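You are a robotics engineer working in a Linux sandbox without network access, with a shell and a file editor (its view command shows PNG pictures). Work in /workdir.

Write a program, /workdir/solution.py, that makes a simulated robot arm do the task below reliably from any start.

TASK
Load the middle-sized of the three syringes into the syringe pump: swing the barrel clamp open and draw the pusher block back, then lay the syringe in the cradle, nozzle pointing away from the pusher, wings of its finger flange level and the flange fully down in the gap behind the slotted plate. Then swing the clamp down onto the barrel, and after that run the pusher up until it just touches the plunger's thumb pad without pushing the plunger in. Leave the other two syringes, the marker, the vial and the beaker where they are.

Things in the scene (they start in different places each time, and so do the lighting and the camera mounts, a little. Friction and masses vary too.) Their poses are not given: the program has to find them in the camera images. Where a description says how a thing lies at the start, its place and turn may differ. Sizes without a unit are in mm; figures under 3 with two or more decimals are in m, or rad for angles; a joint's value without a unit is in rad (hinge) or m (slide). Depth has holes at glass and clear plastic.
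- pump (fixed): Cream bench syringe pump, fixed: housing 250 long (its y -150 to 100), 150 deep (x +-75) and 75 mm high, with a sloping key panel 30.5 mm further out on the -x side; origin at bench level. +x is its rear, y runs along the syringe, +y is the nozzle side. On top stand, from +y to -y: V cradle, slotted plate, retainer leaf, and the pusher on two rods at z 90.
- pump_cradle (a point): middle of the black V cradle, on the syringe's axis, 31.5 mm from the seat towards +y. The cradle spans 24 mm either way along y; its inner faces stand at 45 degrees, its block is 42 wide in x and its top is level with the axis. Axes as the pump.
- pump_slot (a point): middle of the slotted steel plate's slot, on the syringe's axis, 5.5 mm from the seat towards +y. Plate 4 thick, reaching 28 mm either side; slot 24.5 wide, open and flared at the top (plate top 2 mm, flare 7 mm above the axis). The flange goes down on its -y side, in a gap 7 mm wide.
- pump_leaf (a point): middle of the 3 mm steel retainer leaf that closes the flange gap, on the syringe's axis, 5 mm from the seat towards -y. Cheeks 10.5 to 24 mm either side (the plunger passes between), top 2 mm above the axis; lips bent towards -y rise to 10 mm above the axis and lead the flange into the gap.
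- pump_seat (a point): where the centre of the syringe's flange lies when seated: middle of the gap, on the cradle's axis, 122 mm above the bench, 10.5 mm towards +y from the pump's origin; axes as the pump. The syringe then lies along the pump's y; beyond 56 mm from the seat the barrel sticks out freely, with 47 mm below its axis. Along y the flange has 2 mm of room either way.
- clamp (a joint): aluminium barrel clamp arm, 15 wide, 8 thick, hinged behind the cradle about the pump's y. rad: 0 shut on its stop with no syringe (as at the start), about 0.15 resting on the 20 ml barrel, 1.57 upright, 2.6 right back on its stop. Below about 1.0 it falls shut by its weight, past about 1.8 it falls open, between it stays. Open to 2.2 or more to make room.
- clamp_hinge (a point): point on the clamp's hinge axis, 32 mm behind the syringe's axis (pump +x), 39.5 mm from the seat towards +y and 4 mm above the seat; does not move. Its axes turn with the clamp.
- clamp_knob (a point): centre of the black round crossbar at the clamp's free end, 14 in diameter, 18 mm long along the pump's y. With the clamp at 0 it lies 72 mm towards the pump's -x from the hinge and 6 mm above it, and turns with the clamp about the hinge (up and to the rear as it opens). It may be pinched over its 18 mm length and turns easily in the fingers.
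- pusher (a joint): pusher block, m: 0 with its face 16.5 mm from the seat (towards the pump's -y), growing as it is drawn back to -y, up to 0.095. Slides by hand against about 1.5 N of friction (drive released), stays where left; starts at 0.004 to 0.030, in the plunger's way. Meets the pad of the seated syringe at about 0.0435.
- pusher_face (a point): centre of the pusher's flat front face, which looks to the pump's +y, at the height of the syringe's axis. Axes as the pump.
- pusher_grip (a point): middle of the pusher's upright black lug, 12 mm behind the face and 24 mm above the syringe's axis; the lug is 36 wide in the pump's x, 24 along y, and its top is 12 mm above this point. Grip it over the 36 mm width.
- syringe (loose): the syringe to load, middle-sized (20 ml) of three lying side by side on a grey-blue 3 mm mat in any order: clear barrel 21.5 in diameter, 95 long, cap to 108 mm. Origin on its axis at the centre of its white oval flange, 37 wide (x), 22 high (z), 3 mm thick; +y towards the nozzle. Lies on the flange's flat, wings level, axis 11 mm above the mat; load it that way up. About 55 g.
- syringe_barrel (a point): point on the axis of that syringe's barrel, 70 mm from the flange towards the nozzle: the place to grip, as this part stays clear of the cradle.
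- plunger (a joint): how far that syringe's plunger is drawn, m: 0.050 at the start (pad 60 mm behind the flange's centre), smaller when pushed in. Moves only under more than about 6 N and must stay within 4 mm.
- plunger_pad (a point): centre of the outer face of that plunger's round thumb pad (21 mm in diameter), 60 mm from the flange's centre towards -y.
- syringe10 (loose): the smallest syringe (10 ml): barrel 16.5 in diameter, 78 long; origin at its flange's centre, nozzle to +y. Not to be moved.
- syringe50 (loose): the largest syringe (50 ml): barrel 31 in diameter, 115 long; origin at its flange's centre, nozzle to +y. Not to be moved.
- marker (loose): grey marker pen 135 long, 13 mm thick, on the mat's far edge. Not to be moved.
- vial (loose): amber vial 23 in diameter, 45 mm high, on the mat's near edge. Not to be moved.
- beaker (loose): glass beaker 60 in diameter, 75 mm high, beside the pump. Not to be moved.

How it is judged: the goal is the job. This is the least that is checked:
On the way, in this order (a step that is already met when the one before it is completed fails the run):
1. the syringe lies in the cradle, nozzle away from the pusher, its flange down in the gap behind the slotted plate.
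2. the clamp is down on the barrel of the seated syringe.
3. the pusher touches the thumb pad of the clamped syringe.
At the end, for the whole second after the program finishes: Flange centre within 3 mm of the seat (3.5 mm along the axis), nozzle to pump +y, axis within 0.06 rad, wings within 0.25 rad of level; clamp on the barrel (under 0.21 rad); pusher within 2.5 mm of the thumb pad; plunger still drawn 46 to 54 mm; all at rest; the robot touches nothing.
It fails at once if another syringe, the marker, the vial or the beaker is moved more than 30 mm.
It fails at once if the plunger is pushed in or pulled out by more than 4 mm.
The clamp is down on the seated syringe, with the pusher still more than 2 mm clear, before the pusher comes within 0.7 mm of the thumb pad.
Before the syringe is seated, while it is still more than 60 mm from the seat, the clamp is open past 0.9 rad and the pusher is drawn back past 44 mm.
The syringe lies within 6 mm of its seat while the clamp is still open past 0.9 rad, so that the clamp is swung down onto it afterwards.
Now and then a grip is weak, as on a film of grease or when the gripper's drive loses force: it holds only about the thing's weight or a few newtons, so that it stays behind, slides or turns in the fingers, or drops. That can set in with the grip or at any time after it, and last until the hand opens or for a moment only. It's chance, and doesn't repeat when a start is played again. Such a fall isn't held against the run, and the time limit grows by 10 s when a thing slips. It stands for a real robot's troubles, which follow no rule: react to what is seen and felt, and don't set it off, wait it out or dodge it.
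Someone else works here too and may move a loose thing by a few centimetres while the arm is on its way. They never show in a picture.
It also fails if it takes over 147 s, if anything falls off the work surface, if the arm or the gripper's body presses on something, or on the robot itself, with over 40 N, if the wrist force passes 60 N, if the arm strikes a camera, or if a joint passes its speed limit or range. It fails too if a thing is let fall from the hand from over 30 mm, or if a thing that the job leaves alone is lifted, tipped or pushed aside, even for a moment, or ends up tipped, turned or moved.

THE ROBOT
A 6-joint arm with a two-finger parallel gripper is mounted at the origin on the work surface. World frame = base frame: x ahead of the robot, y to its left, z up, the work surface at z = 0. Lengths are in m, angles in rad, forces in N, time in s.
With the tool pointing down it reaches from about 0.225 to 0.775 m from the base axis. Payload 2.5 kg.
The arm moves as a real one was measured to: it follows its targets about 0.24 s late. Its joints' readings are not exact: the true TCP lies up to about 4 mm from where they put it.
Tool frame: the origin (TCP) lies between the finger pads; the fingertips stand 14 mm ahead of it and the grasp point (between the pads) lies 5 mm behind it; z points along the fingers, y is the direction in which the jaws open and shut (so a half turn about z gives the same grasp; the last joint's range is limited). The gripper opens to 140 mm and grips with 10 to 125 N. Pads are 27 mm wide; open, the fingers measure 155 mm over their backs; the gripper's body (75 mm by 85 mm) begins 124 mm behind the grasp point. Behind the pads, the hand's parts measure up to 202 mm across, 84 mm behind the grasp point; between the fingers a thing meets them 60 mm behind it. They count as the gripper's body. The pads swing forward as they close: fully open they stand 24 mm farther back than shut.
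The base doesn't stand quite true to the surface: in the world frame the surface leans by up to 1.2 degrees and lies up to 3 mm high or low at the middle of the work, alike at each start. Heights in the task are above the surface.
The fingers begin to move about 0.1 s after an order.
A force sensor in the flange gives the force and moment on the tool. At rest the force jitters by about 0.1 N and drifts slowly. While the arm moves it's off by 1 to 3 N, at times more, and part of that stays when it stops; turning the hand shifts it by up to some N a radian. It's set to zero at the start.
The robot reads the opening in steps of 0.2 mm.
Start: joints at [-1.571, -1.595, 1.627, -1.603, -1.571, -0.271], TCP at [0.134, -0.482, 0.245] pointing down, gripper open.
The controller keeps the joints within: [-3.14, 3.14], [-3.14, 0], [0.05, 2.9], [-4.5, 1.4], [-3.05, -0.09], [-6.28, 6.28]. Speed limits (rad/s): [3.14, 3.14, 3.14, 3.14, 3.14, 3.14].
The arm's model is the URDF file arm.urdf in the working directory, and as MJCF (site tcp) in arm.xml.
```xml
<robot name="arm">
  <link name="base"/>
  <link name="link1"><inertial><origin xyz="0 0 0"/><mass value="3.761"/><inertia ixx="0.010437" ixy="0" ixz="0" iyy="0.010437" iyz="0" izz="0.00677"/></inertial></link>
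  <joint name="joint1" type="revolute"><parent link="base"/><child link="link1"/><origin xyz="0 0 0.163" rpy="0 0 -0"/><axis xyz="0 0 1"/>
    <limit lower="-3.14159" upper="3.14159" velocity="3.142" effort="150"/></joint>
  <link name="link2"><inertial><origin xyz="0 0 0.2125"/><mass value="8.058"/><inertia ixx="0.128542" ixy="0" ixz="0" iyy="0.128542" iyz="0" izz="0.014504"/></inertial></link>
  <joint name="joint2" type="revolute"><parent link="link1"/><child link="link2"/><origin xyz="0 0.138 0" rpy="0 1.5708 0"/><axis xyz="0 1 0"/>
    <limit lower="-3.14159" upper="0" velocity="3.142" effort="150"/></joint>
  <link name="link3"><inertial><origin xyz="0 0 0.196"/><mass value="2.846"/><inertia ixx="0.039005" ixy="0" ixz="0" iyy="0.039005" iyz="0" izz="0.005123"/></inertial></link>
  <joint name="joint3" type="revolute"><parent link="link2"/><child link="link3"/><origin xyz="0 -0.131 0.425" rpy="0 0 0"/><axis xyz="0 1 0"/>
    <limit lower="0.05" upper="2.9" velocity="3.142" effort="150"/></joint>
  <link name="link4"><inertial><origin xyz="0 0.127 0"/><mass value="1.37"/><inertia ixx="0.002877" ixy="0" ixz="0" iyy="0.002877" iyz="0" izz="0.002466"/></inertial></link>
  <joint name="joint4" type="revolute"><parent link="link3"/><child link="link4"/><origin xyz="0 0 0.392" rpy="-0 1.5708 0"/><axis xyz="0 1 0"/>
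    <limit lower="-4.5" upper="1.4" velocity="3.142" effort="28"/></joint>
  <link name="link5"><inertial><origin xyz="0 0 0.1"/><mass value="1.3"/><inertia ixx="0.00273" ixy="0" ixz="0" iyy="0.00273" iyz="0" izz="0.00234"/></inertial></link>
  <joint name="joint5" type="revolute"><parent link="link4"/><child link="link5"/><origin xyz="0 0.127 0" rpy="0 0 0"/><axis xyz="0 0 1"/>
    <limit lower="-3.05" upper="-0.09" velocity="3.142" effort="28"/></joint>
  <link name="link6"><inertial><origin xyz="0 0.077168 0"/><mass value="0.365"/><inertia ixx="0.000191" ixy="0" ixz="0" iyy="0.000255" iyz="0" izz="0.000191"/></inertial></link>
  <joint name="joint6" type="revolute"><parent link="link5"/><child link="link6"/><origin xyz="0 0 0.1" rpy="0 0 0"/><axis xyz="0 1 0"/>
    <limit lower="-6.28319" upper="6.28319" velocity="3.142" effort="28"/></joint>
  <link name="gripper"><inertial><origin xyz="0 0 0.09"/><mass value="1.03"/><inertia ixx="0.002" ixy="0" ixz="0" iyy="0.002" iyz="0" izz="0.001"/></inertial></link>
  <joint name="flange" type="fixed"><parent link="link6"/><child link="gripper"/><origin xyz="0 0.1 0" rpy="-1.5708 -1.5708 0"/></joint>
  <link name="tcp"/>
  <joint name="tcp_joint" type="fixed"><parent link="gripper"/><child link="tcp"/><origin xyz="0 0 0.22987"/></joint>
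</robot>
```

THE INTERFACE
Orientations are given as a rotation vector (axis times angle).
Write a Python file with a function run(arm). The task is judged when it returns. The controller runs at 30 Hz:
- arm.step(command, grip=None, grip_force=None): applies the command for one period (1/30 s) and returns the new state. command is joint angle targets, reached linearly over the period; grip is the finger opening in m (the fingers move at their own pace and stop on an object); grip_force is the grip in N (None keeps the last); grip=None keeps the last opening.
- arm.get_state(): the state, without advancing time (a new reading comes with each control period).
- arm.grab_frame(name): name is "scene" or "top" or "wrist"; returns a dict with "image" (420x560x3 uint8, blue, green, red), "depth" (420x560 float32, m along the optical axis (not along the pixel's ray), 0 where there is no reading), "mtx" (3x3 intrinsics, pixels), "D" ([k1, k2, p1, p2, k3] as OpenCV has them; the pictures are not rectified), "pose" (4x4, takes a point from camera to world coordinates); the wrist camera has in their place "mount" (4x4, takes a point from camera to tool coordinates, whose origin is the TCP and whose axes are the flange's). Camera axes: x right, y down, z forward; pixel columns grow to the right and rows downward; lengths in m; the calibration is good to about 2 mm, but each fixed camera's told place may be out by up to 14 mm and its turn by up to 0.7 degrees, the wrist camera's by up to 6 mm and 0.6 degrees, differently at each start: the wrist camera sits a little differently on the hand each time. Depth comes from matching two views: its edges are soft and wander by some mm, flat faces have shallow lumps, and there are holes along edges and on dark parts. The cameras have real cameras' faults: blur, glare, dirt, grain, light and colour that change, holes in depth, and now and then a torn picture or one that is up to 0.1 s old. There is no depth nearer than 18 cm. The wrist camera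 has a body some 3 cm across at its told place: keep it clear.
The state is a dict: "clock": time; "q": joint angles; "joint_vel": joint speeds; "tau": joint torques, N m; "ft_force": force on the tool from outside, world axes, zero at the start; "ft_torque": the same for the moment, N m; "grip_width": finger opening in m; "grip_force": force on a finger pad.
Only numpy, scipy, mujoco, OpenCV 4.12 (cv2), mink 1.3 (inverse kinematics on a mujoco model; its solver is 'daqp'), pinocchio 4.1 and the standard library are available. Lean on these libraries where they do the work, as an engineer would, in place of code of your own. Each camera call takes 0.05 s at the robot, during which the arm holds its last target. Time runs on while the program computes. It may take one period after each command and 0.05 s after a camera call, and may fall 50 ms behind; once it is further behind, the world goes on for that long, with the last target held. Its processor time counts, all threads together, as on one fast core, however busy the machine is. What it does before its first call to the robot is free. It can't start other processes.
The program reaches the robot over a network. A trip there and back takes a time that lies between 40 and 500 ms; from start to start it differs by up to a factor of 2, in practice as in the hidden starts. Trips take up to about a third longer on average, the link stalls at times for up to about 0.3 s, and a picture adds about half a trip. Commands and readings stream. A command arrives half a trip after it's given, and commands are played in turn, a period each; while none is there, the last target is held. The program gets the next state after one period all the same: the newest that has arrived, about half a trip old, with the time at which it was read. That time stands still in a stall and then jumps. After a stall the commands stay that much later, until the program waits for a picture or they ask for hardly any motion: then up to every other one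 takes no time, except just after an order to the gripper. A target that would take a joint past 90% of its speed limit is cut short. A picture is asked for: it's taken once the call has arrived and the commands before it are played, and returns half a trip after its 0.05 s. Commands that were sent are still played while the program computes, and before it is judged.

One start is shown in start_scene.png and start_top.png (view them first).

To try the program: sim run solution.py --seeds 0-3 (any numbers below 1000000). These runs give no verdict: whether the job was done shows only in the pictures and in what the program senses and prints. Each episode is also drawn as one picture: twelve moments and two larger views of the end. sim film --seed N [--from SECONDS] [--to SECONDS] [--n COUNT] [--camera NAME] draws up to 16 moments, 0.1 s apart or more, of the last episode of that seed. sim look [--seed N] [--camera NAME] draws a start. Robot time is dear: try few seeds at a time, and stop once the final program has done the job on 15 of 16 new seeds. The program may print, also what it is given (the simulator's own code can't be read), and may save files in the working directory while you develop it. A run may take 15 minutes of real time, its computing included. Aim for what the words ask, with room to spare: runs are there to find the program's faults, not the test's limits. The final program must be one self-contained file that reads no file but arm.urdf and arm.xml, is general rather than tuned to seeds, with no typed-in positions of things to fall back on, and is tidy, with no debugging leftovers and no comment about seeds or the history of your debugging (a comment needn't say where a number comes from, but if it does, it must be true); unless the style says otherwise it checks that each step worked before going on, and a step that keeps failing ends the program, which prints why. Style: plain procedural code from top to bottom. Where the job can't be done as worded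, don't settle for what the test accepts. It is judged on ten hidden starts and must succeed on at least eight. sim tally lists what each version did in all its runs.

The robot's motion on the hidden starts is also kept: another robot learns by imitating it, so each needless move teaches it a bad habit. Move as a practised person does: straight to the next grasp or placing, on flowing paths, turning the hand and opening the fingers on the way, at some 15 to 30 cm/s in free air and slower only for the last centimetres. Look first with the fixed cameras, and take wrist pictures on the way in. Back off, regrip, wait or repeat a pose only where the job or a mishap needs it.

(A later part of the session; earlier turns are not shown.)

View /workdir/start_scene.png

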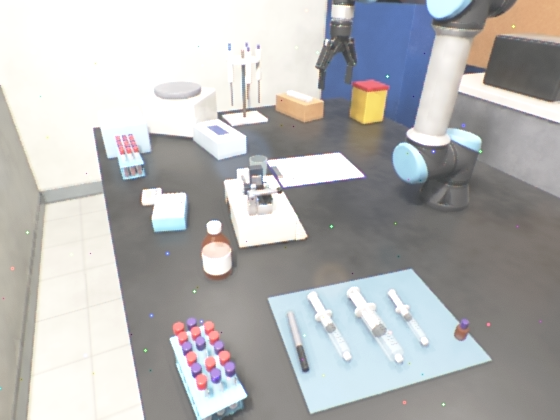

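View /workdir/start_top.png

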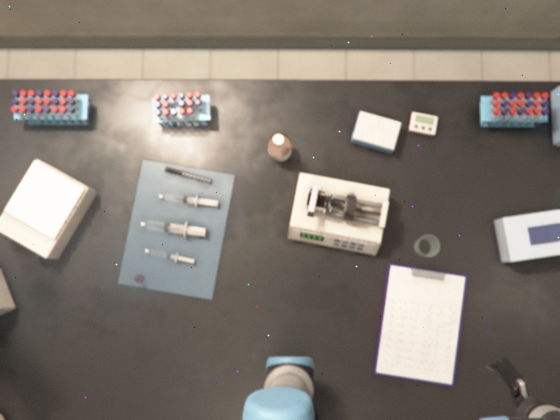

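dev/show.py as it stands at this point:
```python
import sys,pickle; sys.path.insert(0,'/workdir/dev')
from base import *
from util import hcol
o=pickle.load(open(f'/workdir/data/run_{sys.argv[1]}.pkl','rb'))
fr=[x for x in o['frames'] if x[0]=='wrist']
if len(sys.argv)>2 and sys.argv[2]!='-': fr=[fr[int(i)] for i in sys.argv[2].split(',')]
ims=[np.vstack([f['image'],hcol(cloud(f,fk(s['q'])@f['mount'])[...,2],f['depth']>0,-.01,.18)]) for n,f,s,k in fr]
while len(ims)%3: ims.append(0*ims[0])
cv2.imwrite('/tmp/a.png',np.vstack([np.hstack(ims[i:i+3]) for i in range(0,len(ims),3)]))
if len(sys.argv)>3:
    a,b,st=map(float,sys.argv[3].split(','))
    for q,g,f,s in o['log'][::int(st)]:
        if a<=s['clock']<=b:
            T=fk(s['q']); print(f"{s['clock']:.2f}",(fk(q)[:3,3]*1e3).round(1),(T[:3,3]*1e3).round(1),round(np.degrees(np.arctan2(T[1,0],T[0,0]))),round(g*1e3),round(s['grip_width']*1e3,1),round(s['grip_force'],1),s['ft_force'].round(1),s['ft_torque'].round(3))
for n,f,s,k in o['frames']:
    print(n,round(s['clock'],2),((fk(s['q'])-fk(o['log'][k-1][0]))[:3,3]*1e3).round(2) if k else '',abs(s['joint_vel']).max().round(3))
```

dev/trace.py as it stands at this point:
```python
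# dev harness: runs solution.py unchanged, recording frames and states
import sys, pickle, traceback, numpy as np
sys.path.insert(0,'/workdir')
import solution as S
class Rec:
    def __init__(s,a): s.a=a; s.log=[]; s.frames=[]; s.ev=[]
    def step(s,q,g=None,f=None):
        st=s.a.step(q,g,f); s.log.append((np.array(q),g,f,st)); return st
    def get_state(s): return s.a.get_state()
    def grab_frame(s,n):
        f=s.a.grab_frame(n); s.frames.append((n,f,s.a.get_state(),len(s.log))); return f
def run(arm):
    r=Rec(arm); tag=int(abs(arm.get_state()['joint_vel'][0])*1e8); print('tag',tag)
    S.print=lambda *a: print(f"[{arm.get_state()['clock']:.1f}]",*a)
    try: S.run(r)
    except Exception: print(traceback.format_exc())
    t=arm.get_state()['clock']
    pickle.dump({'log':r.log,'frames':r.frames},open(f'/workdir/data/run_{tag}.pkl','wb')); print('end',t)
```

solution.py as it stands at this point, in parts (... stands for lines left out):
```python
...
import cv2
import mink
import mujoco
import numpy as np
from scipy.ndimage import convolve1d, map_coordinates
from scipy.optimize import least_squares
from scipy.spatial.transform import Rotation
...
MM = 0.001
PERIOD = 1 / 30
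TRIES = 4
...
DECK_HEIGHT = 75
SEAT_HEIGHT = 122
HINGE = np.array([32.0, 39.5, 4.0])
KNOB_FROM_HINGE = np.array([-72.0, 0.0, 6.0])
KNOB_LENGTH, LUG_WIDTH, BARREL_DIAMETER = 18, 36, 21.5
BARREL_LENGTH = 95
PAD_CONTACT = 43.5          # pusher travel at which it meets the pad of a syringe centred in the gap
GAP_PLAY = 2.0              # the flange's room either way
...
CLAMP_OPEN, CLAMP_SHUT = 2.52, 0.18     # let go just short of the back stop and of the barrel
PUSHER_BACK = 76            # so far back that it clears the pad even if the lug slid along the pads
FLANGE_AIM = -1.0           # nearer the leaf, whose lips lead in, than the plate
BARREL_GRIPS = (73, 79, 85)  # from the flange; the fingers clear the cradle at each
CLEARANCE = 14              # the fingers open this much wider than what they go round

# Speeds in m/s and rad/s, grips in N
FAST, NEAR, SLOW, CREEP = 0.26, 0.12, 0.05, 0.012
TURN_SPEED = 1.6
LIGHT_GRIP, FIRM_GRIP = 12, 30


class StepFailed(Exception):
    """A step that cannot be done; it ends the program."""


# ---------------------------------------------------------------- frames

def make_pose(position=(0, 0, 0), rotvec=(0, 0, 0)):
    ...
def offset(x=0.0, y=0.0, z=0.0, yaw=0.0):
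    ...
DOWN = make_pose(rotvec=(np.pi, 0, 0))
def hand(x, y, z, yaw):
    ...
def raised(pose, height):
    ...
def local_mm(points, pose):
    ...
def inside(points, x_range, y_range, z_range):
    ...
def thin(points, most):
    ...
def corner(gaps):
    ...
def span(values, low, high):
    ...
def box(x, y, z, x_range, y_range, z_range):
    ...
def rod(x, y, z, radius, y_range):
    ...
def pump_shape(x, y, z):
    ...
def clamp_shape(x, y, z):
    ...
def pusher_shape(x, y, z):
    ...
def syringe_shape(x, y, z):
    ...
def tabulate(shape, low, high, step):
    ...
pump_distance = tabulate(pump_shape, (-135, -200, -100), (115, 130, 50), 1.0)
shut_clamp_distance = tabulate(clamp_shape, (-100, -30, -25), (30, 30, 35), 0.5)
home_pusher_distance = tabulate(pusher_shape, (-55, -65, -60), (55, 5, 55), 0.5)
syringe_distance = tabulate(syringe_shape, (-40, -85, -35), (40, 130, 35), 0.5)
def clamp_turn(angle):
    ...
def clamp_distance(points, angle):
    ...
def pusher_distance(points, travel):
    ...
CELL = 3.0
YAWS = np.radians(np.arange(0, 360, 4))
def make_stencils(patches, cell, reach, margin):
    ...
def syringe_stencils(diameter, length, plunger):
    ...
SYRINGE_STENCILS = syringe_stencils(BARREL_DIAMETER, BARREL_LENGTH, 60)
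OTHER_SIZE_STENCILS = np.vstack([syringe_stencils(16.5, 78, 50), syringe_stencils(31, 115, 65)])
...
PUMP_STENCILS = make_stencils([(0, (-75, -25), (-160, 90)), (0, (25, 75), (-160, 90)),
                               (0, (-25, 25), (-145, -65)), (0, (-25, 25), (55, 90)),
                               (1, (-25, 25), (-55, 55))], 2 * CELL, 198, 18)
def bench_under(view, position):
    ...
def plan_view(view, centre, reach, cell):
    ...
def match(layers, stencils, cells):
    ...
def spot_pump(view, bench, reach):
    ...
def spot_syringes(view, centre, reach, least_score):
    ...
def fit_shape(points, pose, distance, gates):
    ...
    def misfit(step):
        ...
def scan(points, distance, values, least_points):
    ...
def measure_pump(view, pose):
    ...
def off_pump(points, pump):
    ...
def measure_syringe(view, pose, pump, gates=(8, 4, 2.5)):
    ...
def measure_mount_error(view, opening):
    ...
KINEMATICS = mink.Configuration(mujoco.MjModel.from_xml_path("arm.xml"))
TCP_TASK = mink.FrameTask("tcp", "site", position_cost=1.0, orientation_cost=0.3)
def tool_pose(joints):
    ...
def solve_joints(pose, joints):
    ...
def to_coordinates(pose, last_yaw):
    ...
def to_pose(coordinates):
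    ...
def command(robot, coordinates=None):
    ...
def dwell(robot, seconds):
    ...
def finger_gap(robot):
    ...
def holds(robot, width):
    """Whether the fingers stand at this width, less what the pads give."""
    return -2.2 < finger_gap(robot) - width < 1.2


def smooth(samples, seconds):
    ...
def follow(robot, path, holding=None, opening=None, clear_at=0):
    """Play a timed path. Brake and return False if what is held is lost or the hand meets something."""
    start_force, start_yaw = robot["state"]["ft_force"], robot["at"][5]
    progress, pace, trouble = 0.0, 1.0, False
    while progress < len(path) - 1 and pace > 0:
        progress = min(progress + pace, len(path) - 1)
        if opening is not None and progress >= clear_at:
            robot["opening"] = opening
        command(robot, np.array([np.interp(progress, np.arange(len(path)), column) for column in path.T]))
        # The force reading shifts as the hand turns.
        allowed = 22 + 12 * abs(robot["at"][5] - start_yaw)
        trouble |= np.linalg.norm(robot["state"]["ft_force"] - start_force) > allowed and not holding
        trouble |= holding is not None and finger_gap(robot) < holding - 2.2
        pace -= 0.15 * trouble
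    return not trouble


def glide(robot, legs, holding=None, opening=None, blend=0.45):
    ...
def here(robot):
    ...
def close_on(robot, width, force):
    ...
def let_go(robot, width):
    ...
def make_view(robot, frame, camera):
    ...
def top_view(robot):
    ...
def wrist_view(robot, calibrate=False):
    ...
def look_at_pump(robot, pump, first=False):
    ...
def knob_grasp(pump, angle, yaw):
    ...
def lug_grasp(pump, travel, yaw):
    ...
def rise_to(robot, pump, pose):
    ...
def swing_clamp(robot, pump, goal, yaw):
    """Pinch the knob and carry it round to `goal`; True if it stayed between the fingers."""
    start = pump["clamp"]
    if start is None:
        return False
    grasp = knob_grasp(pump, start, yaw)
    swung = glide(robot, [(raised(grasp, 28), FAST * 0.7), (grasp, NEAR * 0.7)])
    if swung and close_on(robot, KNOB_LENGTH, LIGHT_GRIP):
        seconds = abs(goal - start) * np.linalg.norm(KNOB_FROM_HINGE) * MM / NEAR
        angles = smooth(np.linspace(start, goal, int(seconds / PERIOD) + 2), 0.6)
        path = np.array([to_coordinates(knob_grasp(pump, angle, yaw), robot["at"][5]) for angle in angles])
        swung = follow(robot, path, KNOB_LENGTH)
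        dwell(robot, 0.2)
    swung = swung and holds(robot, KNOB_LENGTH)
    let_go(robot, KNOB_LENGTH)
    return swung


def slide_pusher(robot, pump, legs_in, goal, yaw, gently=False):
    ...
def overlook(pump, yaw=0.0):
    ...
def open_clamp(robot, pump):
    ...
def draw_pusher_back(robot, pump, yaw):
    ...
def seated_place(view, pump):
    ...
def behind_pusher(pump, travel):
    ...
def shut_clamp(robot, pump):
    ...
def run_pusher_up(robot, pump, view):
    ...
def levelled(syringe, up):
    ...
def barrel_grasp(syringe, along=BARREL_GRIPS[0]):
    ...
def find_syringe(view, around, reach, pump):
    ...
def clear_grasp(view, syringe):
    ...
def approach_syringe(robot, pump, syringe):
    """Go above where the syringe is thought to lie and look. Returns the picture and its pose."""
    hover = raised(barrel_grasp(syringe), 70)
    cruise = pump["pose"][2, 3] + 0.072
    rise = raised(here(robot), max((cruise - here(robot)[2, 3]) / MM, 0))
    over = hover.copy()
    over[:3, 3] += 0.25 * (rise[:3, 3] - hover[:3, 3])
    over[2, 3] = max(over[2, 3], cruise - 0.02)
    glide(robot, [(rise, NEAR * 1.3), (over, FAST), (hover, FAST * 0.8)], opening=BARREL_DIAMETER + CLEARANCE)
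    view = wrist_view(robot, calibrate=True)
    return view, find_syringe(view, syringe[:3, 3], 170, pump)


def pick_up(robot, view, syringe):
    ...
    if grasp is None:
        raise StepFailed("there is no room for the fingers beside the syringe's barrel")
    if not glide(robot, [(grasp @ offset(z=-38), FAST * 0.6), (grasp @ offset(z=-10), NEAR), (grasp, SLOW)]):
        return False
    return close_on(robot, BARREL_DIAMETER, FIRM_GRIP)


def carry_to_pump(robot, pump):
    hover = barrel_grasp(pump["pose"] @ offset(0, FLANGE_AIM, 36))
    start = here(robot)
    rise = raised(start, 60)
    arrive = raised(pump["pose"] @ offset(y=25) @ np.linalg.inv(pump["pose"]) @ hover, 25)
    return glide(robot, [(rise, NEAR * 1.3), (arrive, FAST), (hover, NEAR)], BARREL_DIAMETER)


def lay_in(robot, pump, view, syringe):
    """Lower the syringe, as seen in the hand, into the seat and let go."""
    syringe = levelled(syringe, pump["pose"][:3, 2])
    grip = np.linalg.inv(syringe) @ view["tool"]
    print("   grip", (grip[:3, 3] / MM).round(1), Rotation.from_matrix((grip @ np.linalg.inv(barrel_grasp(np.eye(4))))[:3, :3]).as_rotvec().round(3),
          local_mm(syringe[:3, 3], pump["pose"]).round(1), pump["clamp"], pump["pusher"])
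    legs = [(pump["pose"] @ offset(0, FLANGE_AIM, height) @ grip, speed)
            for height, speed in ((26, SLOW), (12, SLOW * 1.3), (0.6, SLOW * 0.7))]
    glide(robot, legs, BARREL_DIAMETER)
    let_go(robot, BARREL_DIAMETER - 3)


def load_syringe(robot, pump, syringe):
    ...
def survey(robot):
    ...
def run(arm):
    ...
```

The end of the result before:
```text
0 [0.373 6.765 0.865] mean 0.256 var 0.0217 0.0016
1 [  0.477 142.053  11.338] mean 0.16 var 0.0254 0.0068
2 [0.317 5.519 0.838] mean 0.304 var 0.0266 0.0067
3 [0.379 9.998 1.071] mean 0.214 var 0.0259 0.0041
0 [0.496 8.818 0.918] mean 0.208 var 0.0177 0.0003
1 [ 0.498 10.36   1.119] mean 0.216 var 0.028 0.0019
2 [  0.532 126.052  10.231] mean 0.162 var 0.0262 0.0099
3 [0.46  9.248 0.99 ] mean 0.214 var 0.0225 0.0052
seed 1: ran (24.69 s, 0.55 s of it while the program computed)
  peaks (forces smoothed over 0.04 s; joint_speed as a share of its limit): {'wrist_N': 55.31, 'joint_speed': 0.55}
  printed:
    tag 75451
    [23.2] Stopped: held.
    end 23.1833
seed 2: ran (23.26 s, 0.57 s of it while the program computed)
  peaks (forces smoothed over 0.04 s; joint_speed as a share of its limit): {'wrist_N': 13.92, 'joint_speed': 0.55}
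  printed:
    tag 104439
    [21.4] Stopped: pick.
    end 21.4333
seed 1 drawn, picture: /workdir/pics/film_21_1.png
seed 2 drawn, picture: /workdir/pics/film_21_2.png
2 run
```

```bash
cd /workdir; python3 dev/show.py 104439 - 13,24,5; cp /tmp/a.png /tmp/b.png; python3 dev/show.py 75451 - 13,24,4
```

View /tmp/a.png

View /workdir/pics/film_21_2.png

```text
13.05 [ 554.1 -197.7  145.4] [ 557.5 -182.   146. ] 80 0 34.8 32.7 [2.  2.  2.9] [-0.252 -1.718  0.113]
13.30 [ 550.8 -216.7  145.2] [ 557.5 -182.   146. ] 80 0 34.8 32.7 [1.5 1.9 3.2] [-0.237 -1.716  0.121]
13.46 [ 547.6 -235.2  145.1] [ 557.5 -182.3  146. ] 80 0 34.8 32.8 [1.8 3.2 3.3] [ 0.235 -1.766  0.091]
13.62 [ 545.7 -246.   145. ] [ 556.8 -186.7  146. ] 80 0 34.8 32.7 [3.3 4.2 2.3] [ 0.298 -1.872  0.106]
13.76 [ 545.5 -247.7  144.9] [ 555.3 -195.8  145.9] 80 0 34.8 32.7 [3.7 3.8 1.1] [ 0.298 -2.035  0.09 ]
13.88 [ 545.5 -247.7  144.9] [ 553.4 -207.   145.8] 80 0 34.8 32.7 [3.2 4.7 0.9] [ 0.278 -2.159  0.096]
14.11 [ 545.5 -247.7  144.9] [ 549.6 -230.2  145.5] 80 0 34.8 32.6 [6.9 3.3 0.8] [ 0.077 -2.876  0.097]
14.28 [ 545.5 -247.7  144.9] [ 547.8 -241.6  145.5] 80 50 34.8 32.5 [ 6.9  3.2 -0.5] [-0.092 -3.401  0.09 ]
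14.43 [ 545.5 -247.7  145.4] [ 547.1 -245.7  145.4] 80 50 34.8 32.5 [ 8.1  2.7 -0.9] [-0.149 -3.7    0.082]
14.58 [ 545.5 -247.7  153.9] [ 546.9 -247.   145.4] 80 50 34.8 32.5 [ 8.4  3.6 -0.8] [-0.158 -3.774  0.074]
14.79 [ 545.4 -246.1  174.9] [ 546.5 -247.4  145.2] 80 50 38.7 0.0 [-5.8  3.1 -1.7] [-0.023  0.122  0.033]
14.93 [ 544.6 -228.5  188.6] [ 545.5 -247.6  145. ] 80 50 50.0 0.0 [-3.7  3.2 -0.5] [-0.051 -0.054  0.029]
15.12 [ 542.7 -190.   187.9] [ 545.4 -247.6  147.6] 80 36 50.0 0.0 [-4.7  3.3 -0.1] [-0.047 -0.062  0.02 ]
15.20 [ 540.7 -147.1  184.3] [ 545.4 -247.6  151.4] 80 36 50.0 0.0 [-3.7  4.1 -1.5] [-0.05  -0.051  0.031]
15.46 [ 538.7 -104.2  180.7] [ 545.4 -241.6  175.6] 80 36 50.0 0.0 [-4.7  2.1  0.6] [-0.175 -0.066  0.028]
15.57 [536.7 -61.4 177. ] [ 544.9 -229.4  182.9] 78 36 50.0 0.0 [-4.5  2.9  1.3] [-0.173 -0.054  0.029]
15.75 [534.8 -21.7 169.8] [ 543.6 -193.6  186.3] 75 36 35.5 0.0 [-4.6  4.4  1. ] [-0.004 -0.062  0.018]
15.95 [533.4   8.2 151.7] [ 541.7 -147.9  184.1] 71 36 35.5 0.0 [-1.4  2.4  1. ] [-0.081 -0.055  0.01 ]
16.09 [532.2  32.6 127.4] [ 540.2 -112.8  181.4] 68 36 35.5 0.0 [-4.1  5.1  0.8] [-0.067 -0.053  0.022]
16.25 [531.2  54.7 105. ] [538.4 -72.9 177.8] 64 36 35.5 0.0 [-3.3  3.   0.8] [-0.035 -0.03   0.013]
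16.47 [530.7  65.4  94.1] [536.  -23.2 166.6] 60 36 35.5 0.0 [-3.   1.4  0.1] [ 0.008 -0.026  0.009]
16.62 [530.6  66.4  93.1] [534.5   5.4 149.7] 59 36 35.5 0.0 [-3.7  4.  -0.6] [-0.021 -0.025  0.005]
16.77 [530.6  66.4  93.1] [533.3  28.7 129.7] 58 36 35.5 0.0 [-4.4  3.2 -0.4] [-0.033 -0.029  0.011]
17.77 [530.7  66.4  92.6] [530.7  66.4  93.1] 58 36 35.5 0.0 [-2.7  3.3 -0.5] [-0.059 -0.024  0.014]
17.92 [530.9  65.7  84.3] [530.7  66.4  93.1] 58 36 35.5 0.0 [-3.2  2.9  0. ] [-0.052 -0.025  0.012]
18.07 [531.4  64.3  63.8] [530.6  66.4  93.1] 58 36 35.5 0.0 [-3.   3.  -0.2] [-0.057 -0.027  0.009]
18.25 [531.4  63.9  43.2] [530.7  66.4  93.1] 58 36 35.5 0.0 [-3.   3.4  0.3] [-0.057 -0.029  0.01 ]
18.43 [531.3  64.1  29. ] [530.8  66.2  91.3] 58 36 35.5 0.0 [-3.7  3.6  1.1] [-0.064 -0.039  0.009]
18.60 [531.2  64.2  22.7] [531.2  65.4  80.9] 58 36 35.5 0.0 [-3.1  3.5  0. ] [-0.056 -0.037  0.009]
18.77 [531.2  64.2  21.5] [531.5  64.4  63.9] 59 36 35.5 0.0 [-2.5  5.4  0.3] [-0.07  -0.042  0.021]
18.84 [531.2  64.2  21.5] [531.6  64.2  56.9] 59 36 35.5 0.0 [-1.8  3.7 -0.2] [-0.07  -0.045  0.019]
18.97 [531.2  64.2  21.5] [531.5  64.   44.2] 59 0 35.5 0.0 [-3.1  4.7 -0.6] [-0.075 -0.045  0.016]
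19.26 [531.2  64.2  21.5] [531.2  64.1  25.8] 59 0 35.5 0.0 [-3.5  3.2  0.5] [-0.077 -0.043  0.021]
19.41 [531.2  64.2  21.5] [531.2  64.2  22.8] 59 0 35.5 0.0 [-3.2  3.3 -0.5] [-0.064 -0.041  0.014]
19.59 [531.2  64.2  21.5] [531.2  64.2  21.8] 59 0 33.1 0.0 [-4.   3.4 -0. ] [-0.079 -0.047  0.008]
19.73 [531.2  64.2  21.5] [531.3  64.1  21.8] 59 0 19.3 30.6 [-4.   3.1  3.7] [-0.105  0.202  0.036]
19.86 [531.2  64.2  25.3] [531.3  64.1  21.8] 59 0 19.3 30.7 [-4.3  3.2  4.1] [-0.09   0.315  0.038]
20.09 [531.2  64.2  42.5] [531.3  64.1  21.7] 59 0 19.3 30.7 [-4.5  3.4  4.7] [-0.091  0.357  0.04 ]
20.19 [531.4  63.6  67. ] [531.4  64.1  21.7] 59 0 19.3 30.7 [-4.3  3.5  4.4] [-0.083  0.364  0.044]
20.43 [533.7  58.3  85.3] [531.1  64.2  22.2] 59 0 19.3 30.3 [-3.3  3.5 -0.7] [-0.08  -0.024  0.022]
20.57 [538.   48.2  96.7] [531.   64.2  26.8] 59 0 19.3 30.3 [-3.7  3.5 -2.5] [-0.081 -0.028  0.008]
20.68 [542.7  37.4 107. ] [531.1  64.2  34.7] 59 0 19.3 30.3 [-3.2  4.5 -1.5] [-0.083 -0.025  0.02 ]
20.93 [547.3  26.6 117.3] [532.1  62.6  64.8] 57 0 19.3 30.3 [-4.1  4.3  0.1] [-0.052 -0.015  0.019]
21.03 [552.   15.8 127.6] [533.4  59.7  76.6] 53 0 19.3 30.3 [-2.8  5.2  0.1] [-0.047 -0.004  0.018]
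21.26 [556.6   4.9 138. ] [537.8  49.2  94.1] 38 0 19.0 35.7 [-3.1  5.7 -1. ] [-0.071 -0.04   0.011]
21.38 [559.2  -1.  143.6] [541.   41.7 102.3] 28 0 19.0 35.7 [-1.8  4.4 -1.5] [-0.065  0.     0.004]
top 0.47  0.002
wrist 4.66 [-0.1  -0.09  0.01] 0.003
wrist 17.53 [ 0.01 -0.16  0.16] 0.004
13.01 [ 590.2 -192.9  142.9] [ 580.4 -136.5  144.5] 100 0 34.8 32.3 [-7.1 14.1  6.1] [ 0.789 -0.411 -0.072]
13.14 [ 590.7 -195.6  142.8] [ 582.5 -147.5  144.4] 100 0 34.8 32.4 [-7.4 16.5  6.9] [ 0.775 -0.25  -0.046]
13.26 [ 590.7 -195.7  142.8] [ 584.7 -159.3  144.2] 100 0 34.8 32.5 [-6.8 16.2  6.3] [ 0.759 -0.173 -0.034]
13.39 [ 590.7 -195.7  142.8] [ 587.3 -172.9  144. ] 100 0 34.8 32.6 [-7.7 16.   7.6] [ 0.73  -0.215 -0.019]
13.53 [ 590.7 -195.7  142.8] [ 589.3 -184.1  143.9] 100 0 34.8 32.7 [-6.4 14.6  7.6] [ 0.68  -0.344 -0.03 ]
13.67 [ 590.7 -195.7  142.8] [ 590.7 -191.4  143.8] 100 0 34.8 32.7 [-5.2 15.1  9.2] [ 0.685 -0.507 -0.033]
13.79 [ 590.7 -195.7  142.8] [ 591.2 -194.1  143.8] 100 50 34.8 32.7 [-5.1 15.4  7.9] [ 0.69  -0.621 -0.042]
13.94 [ 590.7 -195.7  145. ] [ 591.4 -195.2  143.8] 100 50 34.8 32.7 [-5.8 15.4  7.8] [ 0.711 -0.67  -0.039]
14.05 [ 590.7 -195.7  155.2] [ 591.4 -195.5  143.8] 100 50 34.8 32.7 [-5.5 15.6  8.4] [ 0.722 -0.68  -0.05 ]
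14.22 [ 590.6 -194.5  172.8] [ 590.8 -195.6  143. ] 100 50 49.5 0.0 [-7.6 13.3 -0.4] [0.026 0.01  0.149]
14.33 [ 589.6 -183.6  185.9] [ 590.7 -195.7  143. ] 100 50 50.0 0.0 [-8.  12.9  0.1] [0.043 0.013 0.151]
14.47 [ 587.1 -157.5  188.9] [ 590.7 -195.7  145.4] 100 50 50.0 0.0 [-8.7 13.7 -1. ] [0.025 0.015 0.161]
14.61 [ 584.  -124.1  186.8] [ 590.7 -195.6  153.6] 100 36 50.0 0.0 [-7.9 13.1 -0.7] [0.011 0.006 0.154]
14.75 [580.8 -90.1 184.4] [ 590.7 -193.5  168. ] 100 36 50.0 0.0 [-7.8 11.8 -1. ] [-0.077  0.004  0.17 ]
14.87 [577.6 -56.1 182.1] [ 590.  -185.3  178.6] 100 36 50.0 0.0 [-8.6 11.2  0.8] [-0.115  0.003  0.169]
14.97 [574.4 -22.1 179.7] [ 588.8 -171.1  183.9] 99 36 50.0 0.0 [-8.2 10.8  1.1] [-0.082  0.004  0.157]
15.11 [571.2  11.8 177.3] [ 586.4 -142.4  186.1] 98 36 35.5 0.0 [-8.1 10.6  0.7] [-0.016  0.008  0.156]
15.21 [568.   45.7 174.8] [ 584.4 -118.9  185.7] 98 36 35.5 0.0 [-9.  11.5 -1.3] [-0.004  0.009  0.168]
15.40 [565.   77.5 169.9] [580.1 -71.3 183. ] 96 36 35.5 0.0 [-6.9 12.8  0.8] [0.025 0.013 0.161]
15.53 [562.5 103.8 158.5] [576.9 -37.6 180.8] 95 36 35.5 0.0 [-8.1 13.7  0.1] [0.026 0.015 0.168]
15.68 [560.5 125.7 142.2] [573.3   0.6 178.1] 93 36 35.5 0.0 [-8.1 14.1 -1.8] [0.016 0.017 0.168]
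15.81 [558.5 146.9 125. ] [570.4  32.  175.6] 92 36 35.5 0.0 [-6.4 14.5 -1.5] [0.151 0.022 0.163]
15.94 [556.6 167.  108.8] [567.6  59.7 172.1] 91 36 35.5 0.0 [-5.6 12.1  0.5] [0.018 0.014 0.168]
16.04 [555.3 180.1  98.2] [565.7  79.1 166.9] 91 36 35.5 0.0 [-7.2 12.9 -0.6] [0.041 0.012 0.176]
16.19 [555.  183.9  95.1] [563.1 106.2 153.6] 90 36 35.5 0.0 [-7.6 13.   0. ] [0.042 0.018 0.179]
16.32 [555. 184.  95.] [561.  128.5 138.4] 90 36 35.5 0.0 [-6.6 14.1  0.5] [0.027 0.013 0.173]
16.43 [555. 184.  95.] [559.4 144.5 126.3] 90 36 35.5 0.0 [-6.3 12.6  0.2] [0.041 0.009 0.167]
17.34 [555.  184.   94.8] [555. 184.  95.] 90 36 35.5 0.0 [-7.4 13.3  0.1] [0.024 0.015 0.184]
17.47 [554.9 184.   91.2] [555. 184.  95.] 90 36 35.5 0.0 [-7.2 13.4  0.5] [0.029 0.018 0.175]
17.61 [554.7 183.9  78.8] [555. 184.  95.] 90 36 35.5 0.0 [-7.5 13.5  0.6] [0.021 0.009 0.177]
17.76 [554.4 183.8  61. ] [555. 184.  95.] 90 36 35.5 0.0 [-7.1 13.6  0.5] [0.029 0.015 0.179]
17.89 [554.1 183.9  44.7] [555.  184.   94.5] 90 36 35.5 0.0 [-7.  13.7  1.3] [0.034 0.011 0.177]
17.95 [553.8 184.   32.7] [555.  184.   93.6] 90 36 35.5 0.0 [-7.4 13.5  0.7] [0.026 0.02  0.179]
18.13 [553.7 184.1  25.8] [555.  184.   83.5] 90 36 35.5 0.0 [-6.8 14.1  1. ] [0.03  0.005 0.17 ]
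18.29 [553.6 184.1  23.2] [554.8 183.9  66.6] 89 36 35.5 0.0 [-6.4 13.3 -0.3] [0.033 0.003 0.174]
18.38 [553.6 184.1  22.9] [554.6 183.9  56. ] 89 36 35.5 0.0 [-6.8 13.6  0.8] [ 0.049 -0.007  0.179]
18.54 [553.6 184.1  22.9] [554.2 184.   40.5] 89 36 35.5 0.0 [-7.5 13.4  0.9] [ 0.041 -0.006  0.173]
18.65 [553.6 184.1  22.9] [553.9 184.   32.8] 89 36 35.5 0.0 [-6.6 13.6  0.1] [ 0.054 -0.001  0.163]
18.82 [553.6 184.1  22.9] [553.7 184.   25.9] 89 0 35.5 0.0 [-6.5 13.4  0.6] [ 0.054 -0.004  0.172]
18.91 [553.6 184.1  22.9] [553.6 184.1  24.4] 89 0 35.5 0.0 [-6.6 12.6  0.2] [ 0.042 -0.005  0.167]
19.09 [553.6 184.1  22.9] [553.6 184.1  23.2] 89 0 35.5 0.0 [-6.7 12.5  0.4] [0.046 0.003 0.166]
19.22 [553.6 184.1  22.9] [553.6 184.1  23. ] 89 0 19.7 22.4 [-8.  12.  10.3] [-0.075  0.513  0.154]
19.35 [553.6 184.1  23. ] [553.8 184.1  23.2] 89 0 19.3 30.6 [-7.2 12.8  3.5] [0.006 0.179 0.191]
19.47 [553.6 184.1  26.7] [553.8 184.1  23.2] 89 0 19.3 30.6 [-7.3 12.3  3.9] [-0.     0.21   0.194]
19.55 [553.6 184.1  39.5] [553.8 184.1  23.1] 89 0 19.3 30.6 [-7.2 12.8  3.8] [-0.001  0.22   0.189]
19.75 [553.6 183.9  59. ] [553.8 184.1  23.1] 89 0 19.3 30.6 [-7.3 12.5  3.8] [0.014 0.215 0.185]
19.88 [553.7 181.   76.9] [553.6 184.1  23.4] 89 0 19.3 30.3 [-6.5 12.6 -0.4] [ 0.027 -0.008  0.167]
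20.02 [553.7 172.3  89. ] [553.5 184.   26.5] 89 0 19.3 30.3 [-7.2 13.5 -1.7] [0.01  0.003 0.172]
20.12 [553.8 159.7  97.2] [553.5 184.1  32.6] 89 0 19.3 30.3 [-7.3 14.3 -1.3] [ 0.009 -0.003  0.17 ]
20.28 [553.9 146.6 104.9] [553.7 183.8  49.9] 89 0 19.3 30.3 [-7.5 14.5 -1.2] [ 0.03  -0.003  0.171]
20.38 [554.  133.5 112.6] [553.9 182.6  62.4] 88 0 19.3 30.3 [-5.  13.2  0.1] [ 0.064 -0.01   0.168]
20.55 [554.1 120.4 120.3] [554.  175.7  80.4] 81 0 19.3 30.3 [-6.2 13.9 -0.6] [0.068 0.01  0.186]
20.68 [554.1 107.3 128. ] [554.  166.4  90.4] 73 0 19.3 30.3 [-5.7 14.3  0. ] [ 0.047 -0.002  0.206]
20.82 [554.2  94.1 135.7] [554.  153.7  99.8] 61 0 19.3 30.3 [-3.7 13.9 -1.6] [0.028 0.002 0.217]
20.91 [554.3  81.  143.4] [554.1 145.  105.4] 53 0 19.3 30.3 [-4.1 13.1 -1.3] [ 0.034 -0.004  0.218]
21.09 [554.4  67.9 151.1] [554.2 127.2 116.1] 36 0 19.3 30.3 [-0.1 12.3 -1. ] [ 0.026 -0.021  0.201]
21.22 [554.5  54.8 158.8] [554.3 114.9 123.4] 25 0 19.3 30.3 [-0.5 12.1 -1. ] [ 0.026 -0.022  0.196]
21.28 [554.6  41.6 166.5] [554.3 108.4 127.3] 19 0 19.3 30.3 [ 2.6 11.7 -2. ] [ 0.031 -0.013  0.191]
21.48 [554.7  28.5 174.3] [554.4  89.5 138.3] 2 0 19.3 30.3 [ 3.2  9.7 -1.4] [ 0.018 -0.021  0.163]
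21.62 [554.8  15.4 181.5] [554.5  76.1 146.3] -11 0 19.3 30.3 [ 1.8  7.2 -1.4] [ 0.023 -0.015  0.135]
21.76 [555.4   2.9 184.1] [554.6  62.9 154. ] -23 0 19.3 30.3 [ 4.   6.1 -0.4] [ 0.02  -0.024  0.123]
21.88 [556.8  -8.6 178.1] [554.6  51.  161. ] -34 0 19.3 31.6 [-0.3 11.9 -1.3] [2.934 0.7   0.89 ]
22.01 [558.5 -17.7 169.2] [554.8  39.2 168.1] -46 0 19.3 31.0 [ 4.6  7.  -3.1] [ 1.109 -0.516  0.376]
22.13 [559.2 -21.9 164.9] [555.   26.6 175.2] -57 0 19.3 30.5 [ 3.1  2.5 -1.5] [ 0.355 -0.102  0.082]
22.28 [559.3 -22.4 164.3] [554.1  19.5 179.8] -68 0 19.3 30.4 [-9.  53.   4.1] [18.497  3.496 -0.313]
22.41 [559.3 -22.4 164.3] [556.    2.5 179.9] -75 0 19.3 29.9 [ 0.3 -1.7 -0.7] [-0.312 -0.051 -0.   ]
22.55 [559.3 -22.4 164.3] [557.6 -10.2 174. ] -78 0 19.3 29.9 [ 0.  -0.1 -1.1] [-0.067 -0.028 -0.005]
top 0.38  0.003
wrist 4.38 [-0.14 -0.17  0.01] 0.004
wrist 17.1 [ 0.02 -0.33  0.25] 0.006
wrist 23.1 [-0.07  0.2   0.1 ] 0.003
```

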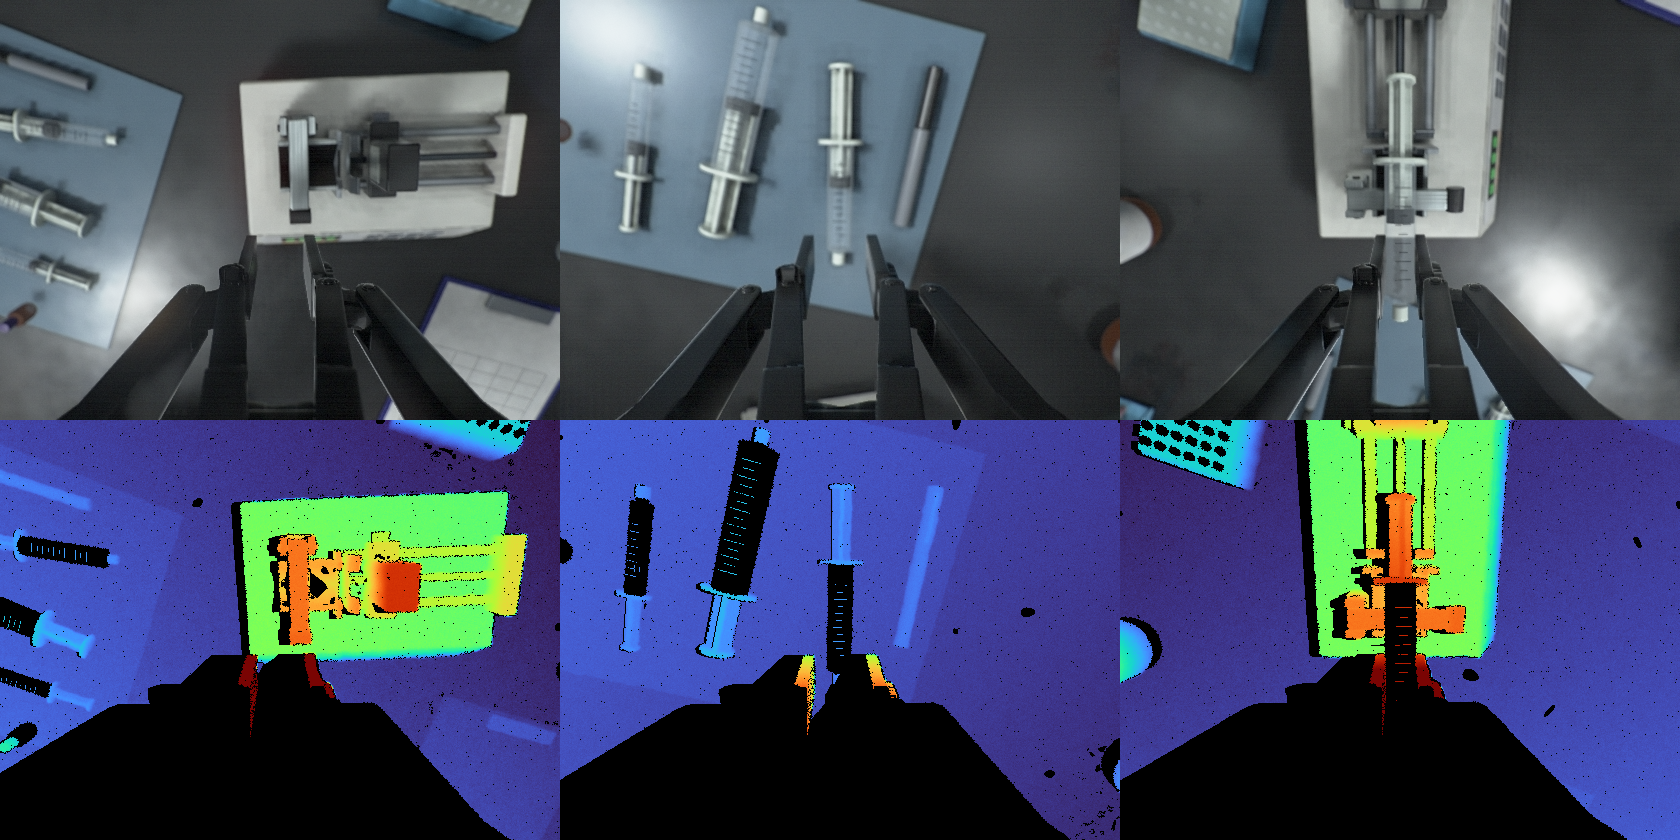

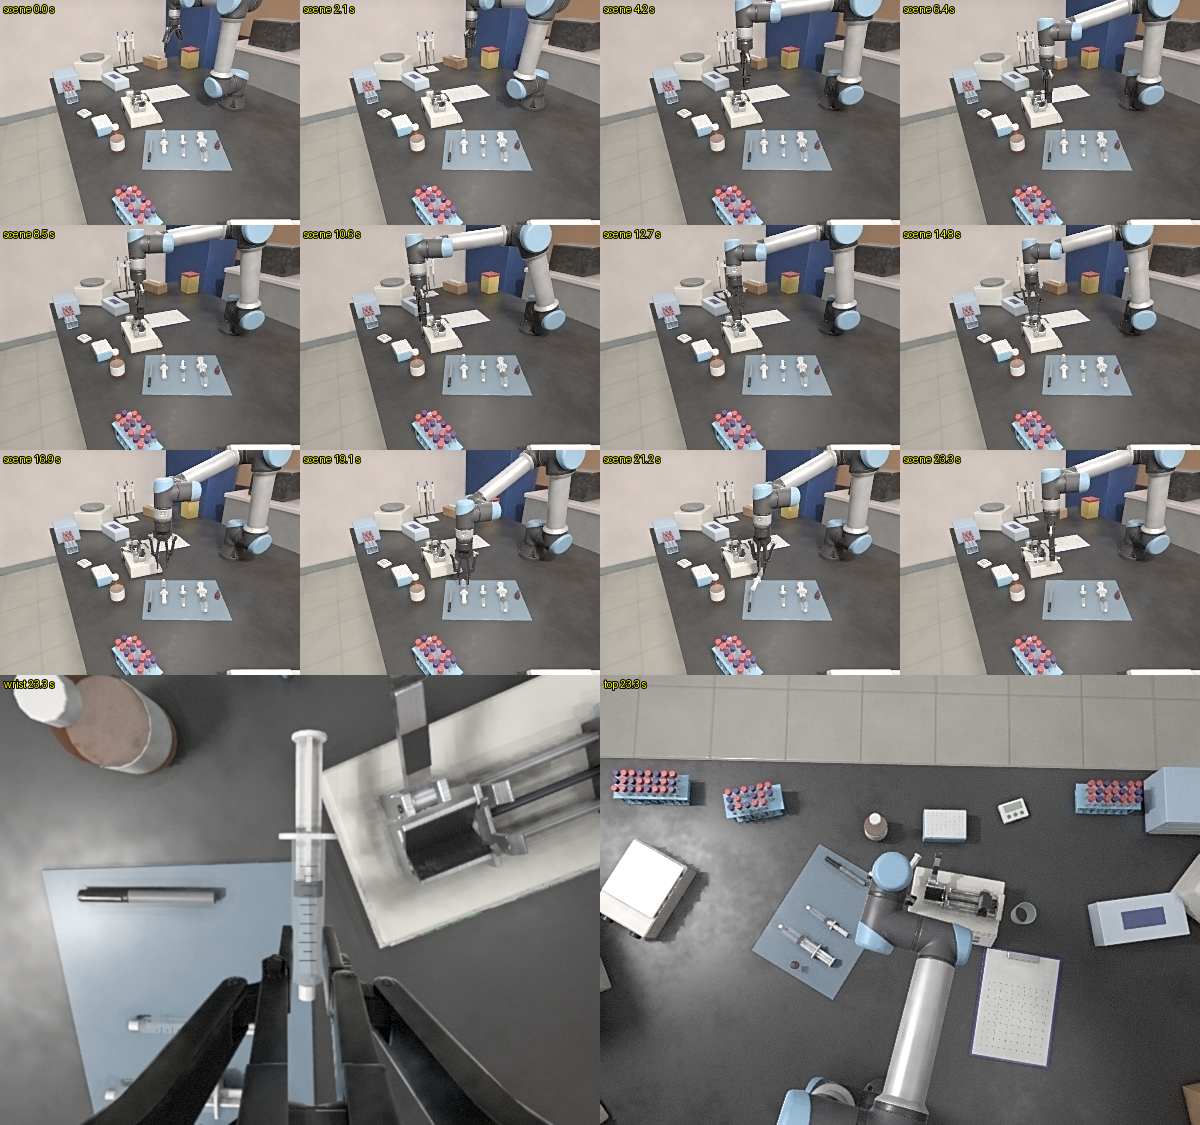

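```bash
cd /workdir; python3 dev/show.py 104439 - 20.8,24,1 | cut -c 1-5,48-
python3 - <<'E'
s=open('solution.py').read()
a=s.index('def carry_to_pump'); b=s.index('def lay_in')
s=s[:a]+'''def carry_to_pump(robot, pump):
    """Lift the syringe and bring it above the seat; True if it is still between the fingers."""
    hover = barrel_grasp(pump["pose"] @ offset(0, FLANGE_AIM, 36))
    arrive = barrel_grasp(pump["pose"] @ offset(0, 28, 62))
    # The plunger sweeps round by the pump's front, away from the open clamp.
    pointing = pump["pose"][:3, :3].T @ here(robot)[:3, 0]
    turn = (np.radians(30) - np.arctan2(pointing[1], pointing[0])) % (2 * np.pi) - np.radians(120)
    start = robot["at"]
    way = to_coordinates(arrive, start[5] + turn) - start
    early, late = (to_pose(start + way * [share, share, 1, share, share, share]) for share in (0.25, 0.65))
    return glide(robot, [(raised(here(robot), 50), NEAR * 1.3), (early, FAST), (late, FAST), (arrive, FAST),
                         (hover, NEAR)], BARREL_DIAMETER)


'''+s[b:]
s=s.replace('''    over[:3, 3] += 0.25 * (rise[:3, 3] - hover[:3, 3])
    over[2, 3] = max(over[2, 3], cruise - 0.02)''','''    over[:3, 3] += 0.3 * (rise[:3, 3] - hover[:3, 3])
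    over[2, 3] = max(over[2, 3], cruise)''')
s=s.replace("return -2.2 < finger_gap(robot) - width < 1.2","return -PAD_GIVE < finger_gap(robot) - width < 1.2")
s=s.replace("finger_gap(robot) < holding - 2.2\n","finger_gap(robot) < holding - PAD_GIVE * 1.5\n")
s=s.replace("LIGHT_GRIP, FIRM_GRIP = 12, 30\n","LIGHT_GRIP, FIRM_GRIP = 12, 30\nPAD_GIVE = 3.2\n")
s=s.replace('''for angle in angles])
''','''for angle in angles])
        # The arm's lag would cut the arc short by an amount that goes with the acceleration.
        path[1:-1] -= LAG_SPREAD ** 2 / 2 * np.diff(path, 2, axis=0) / PERIOD ** 2 * 1
''')
s=s.replace("TRIES = 4\n","TRIES = 4\nLAG_SPREAD = 0.14\n")
open('solution.py','w').write(s)
E
sim run dev/trace.py --seeds 1-2
```

```text
20.819 0 19.3 30.3 [-4.   3.9 -1.4] [-0.062 -0.018  0.01 ]
20.829 0 19.3 30.3 [-4.9  3.8 -0.2] [-0.068 -0.022  0.011]
20.868 0 19.3 30.3 [-3.4  2.6 -1.6] [-0.048 -0.011  0.013]
20.898 0 19.3 30.3 [-3.3  3.  -0.9] [-0.056 -0.011  0.02 ]
20.937 0 19.3 30.3 [-4.1  4.3  0.1] [-0.052 -0.015  0.019]
20.937 0 19.3 30.3 [-2.5  3.7 -0.6] [-0.042  0.001  0.018]
20.937 0 19.3 30.3 [-2.5  3.7 -0.6] [-0.042  0.001  0.018]
20.976 0 19.3 30.3 [-1.7  2.9 -0. ] [-0.036 -0.003  0.02 ]
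21.004 0 19.3 30.3 [-2.5  4.2  0.5] [-0.064 -0.012  0.016]
21.033 0 19.3 30.3 [-2.8  5.2  0.1] [-0.047 -0.004  0.018]
21.128 0 19.3 30.3 [-3.5  3.7  0.2] [-0.044 -0.013  0.004]
21.156 0 19.3 30.3 [-4.   2.9 -0.7] [-0.048 -0.007  0.001]
21.193 0 19.3 30.0 [-4.   4.3 -0.5] [-0.052 -0.016  0.002]
21.231 0 19.9 23.5 [-5.2  5.7 -0.4] [-0.053 -0.023 -0.001]
21.268 0 19.0 35.7 [-3.1  5.7 -1. ] [-0.071 -0.04   0.011]
21.295 0 19.0 35.7 [-1.9  5.1 -0.6] [-0.06  -0.002  0.003]
21.295 0 19.0 35.7 [-1.9  5.1 -0.6] [-0.06  -0.002  0.003]
21.325.8  98. ] 33 0 19.0 35.7 [-2.8  5.5  0.1] [-0.06  -0.004  0.003]
21.35  43.7 100.2] 30 0 19.0 35.7 [-2.   4.2 -0.7] [-0.061 -0.008  0.005]
21.388 0 19.0 35.7 [-1.8  4.4 -1.5] [-0.065  0.     0.004]
21.433 0 19.0 35.7 [-1.5  2.7 -1. ] [-0.06  -0.003 -0.009]
top 0
wrist
wrist
seed 1: ran (43.08 s, 1.13 s of it while the program computed)
  peaks (forces smoothed over 0.04 s; joint_speed as a share of its limit): {'wrist_N': 11.92, 'joint_speed': 0.55}
  printed:
    tag 75451
    [23.8]    grip [ 0.5 71.8  6. ] [0.    0.006 0.002] [-0.2  1.3 38. ] 2.593451206062322 76.66573758633427
    [28.8]    seated? [ 0.419 -1.465  0.429  0.002  0.019  0.007] 2.5969814816349746 76.17833430776766
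    [36.1]    seated? [ 3.820e-01 -1.759e+00  3.820e-01  1.000e-03  2.000e-02  3.000e-03] 0.14653320665099273 76.49376829587584
    [36.1]    gap 31.234733678237404
    [41.6]    seated? [ 0.398 -1.622  0.378  0.     0.022  0.013] 0.1481380607391235 44.77555147453145
    [41.6]    gap -0.3463907011930871
    [41.6] Done: the syringe is seated and clamped, and the pusher touches its pad.
    end 41.6167
seed 2: ran (42.08 s, 1.4 s of it while the program computed)
  peaks (forces smoothed over 0.04 s; joint_speed as a share of its limit): {'wrist_N': 27.48, 'joint_speed': 0.54}
  printed:
    tag 104439
    [24.4]    grip [-0.6 72.4  5.9] [-0.006 -0.003  0.013] [ 0.1  0.8 37.7] 2.597563619143663 75.89190867872125
    [28.9]    seated? [ 3.70e-01 -2.00e+00  2.88e-01  2.00e-03  2.40e-02  1.00e-03] 2.5979195427358035 75.99614838841039
    [40.6] Stopped: the pusher is not seen to touch the pad of the seated syringe.
    end 40.5833
seed 1 drawn, picture: /workdir/pics/film_23_1.png
seed 2 drawn, picture: /workdir/pics/film_23_2.png
2 run
```

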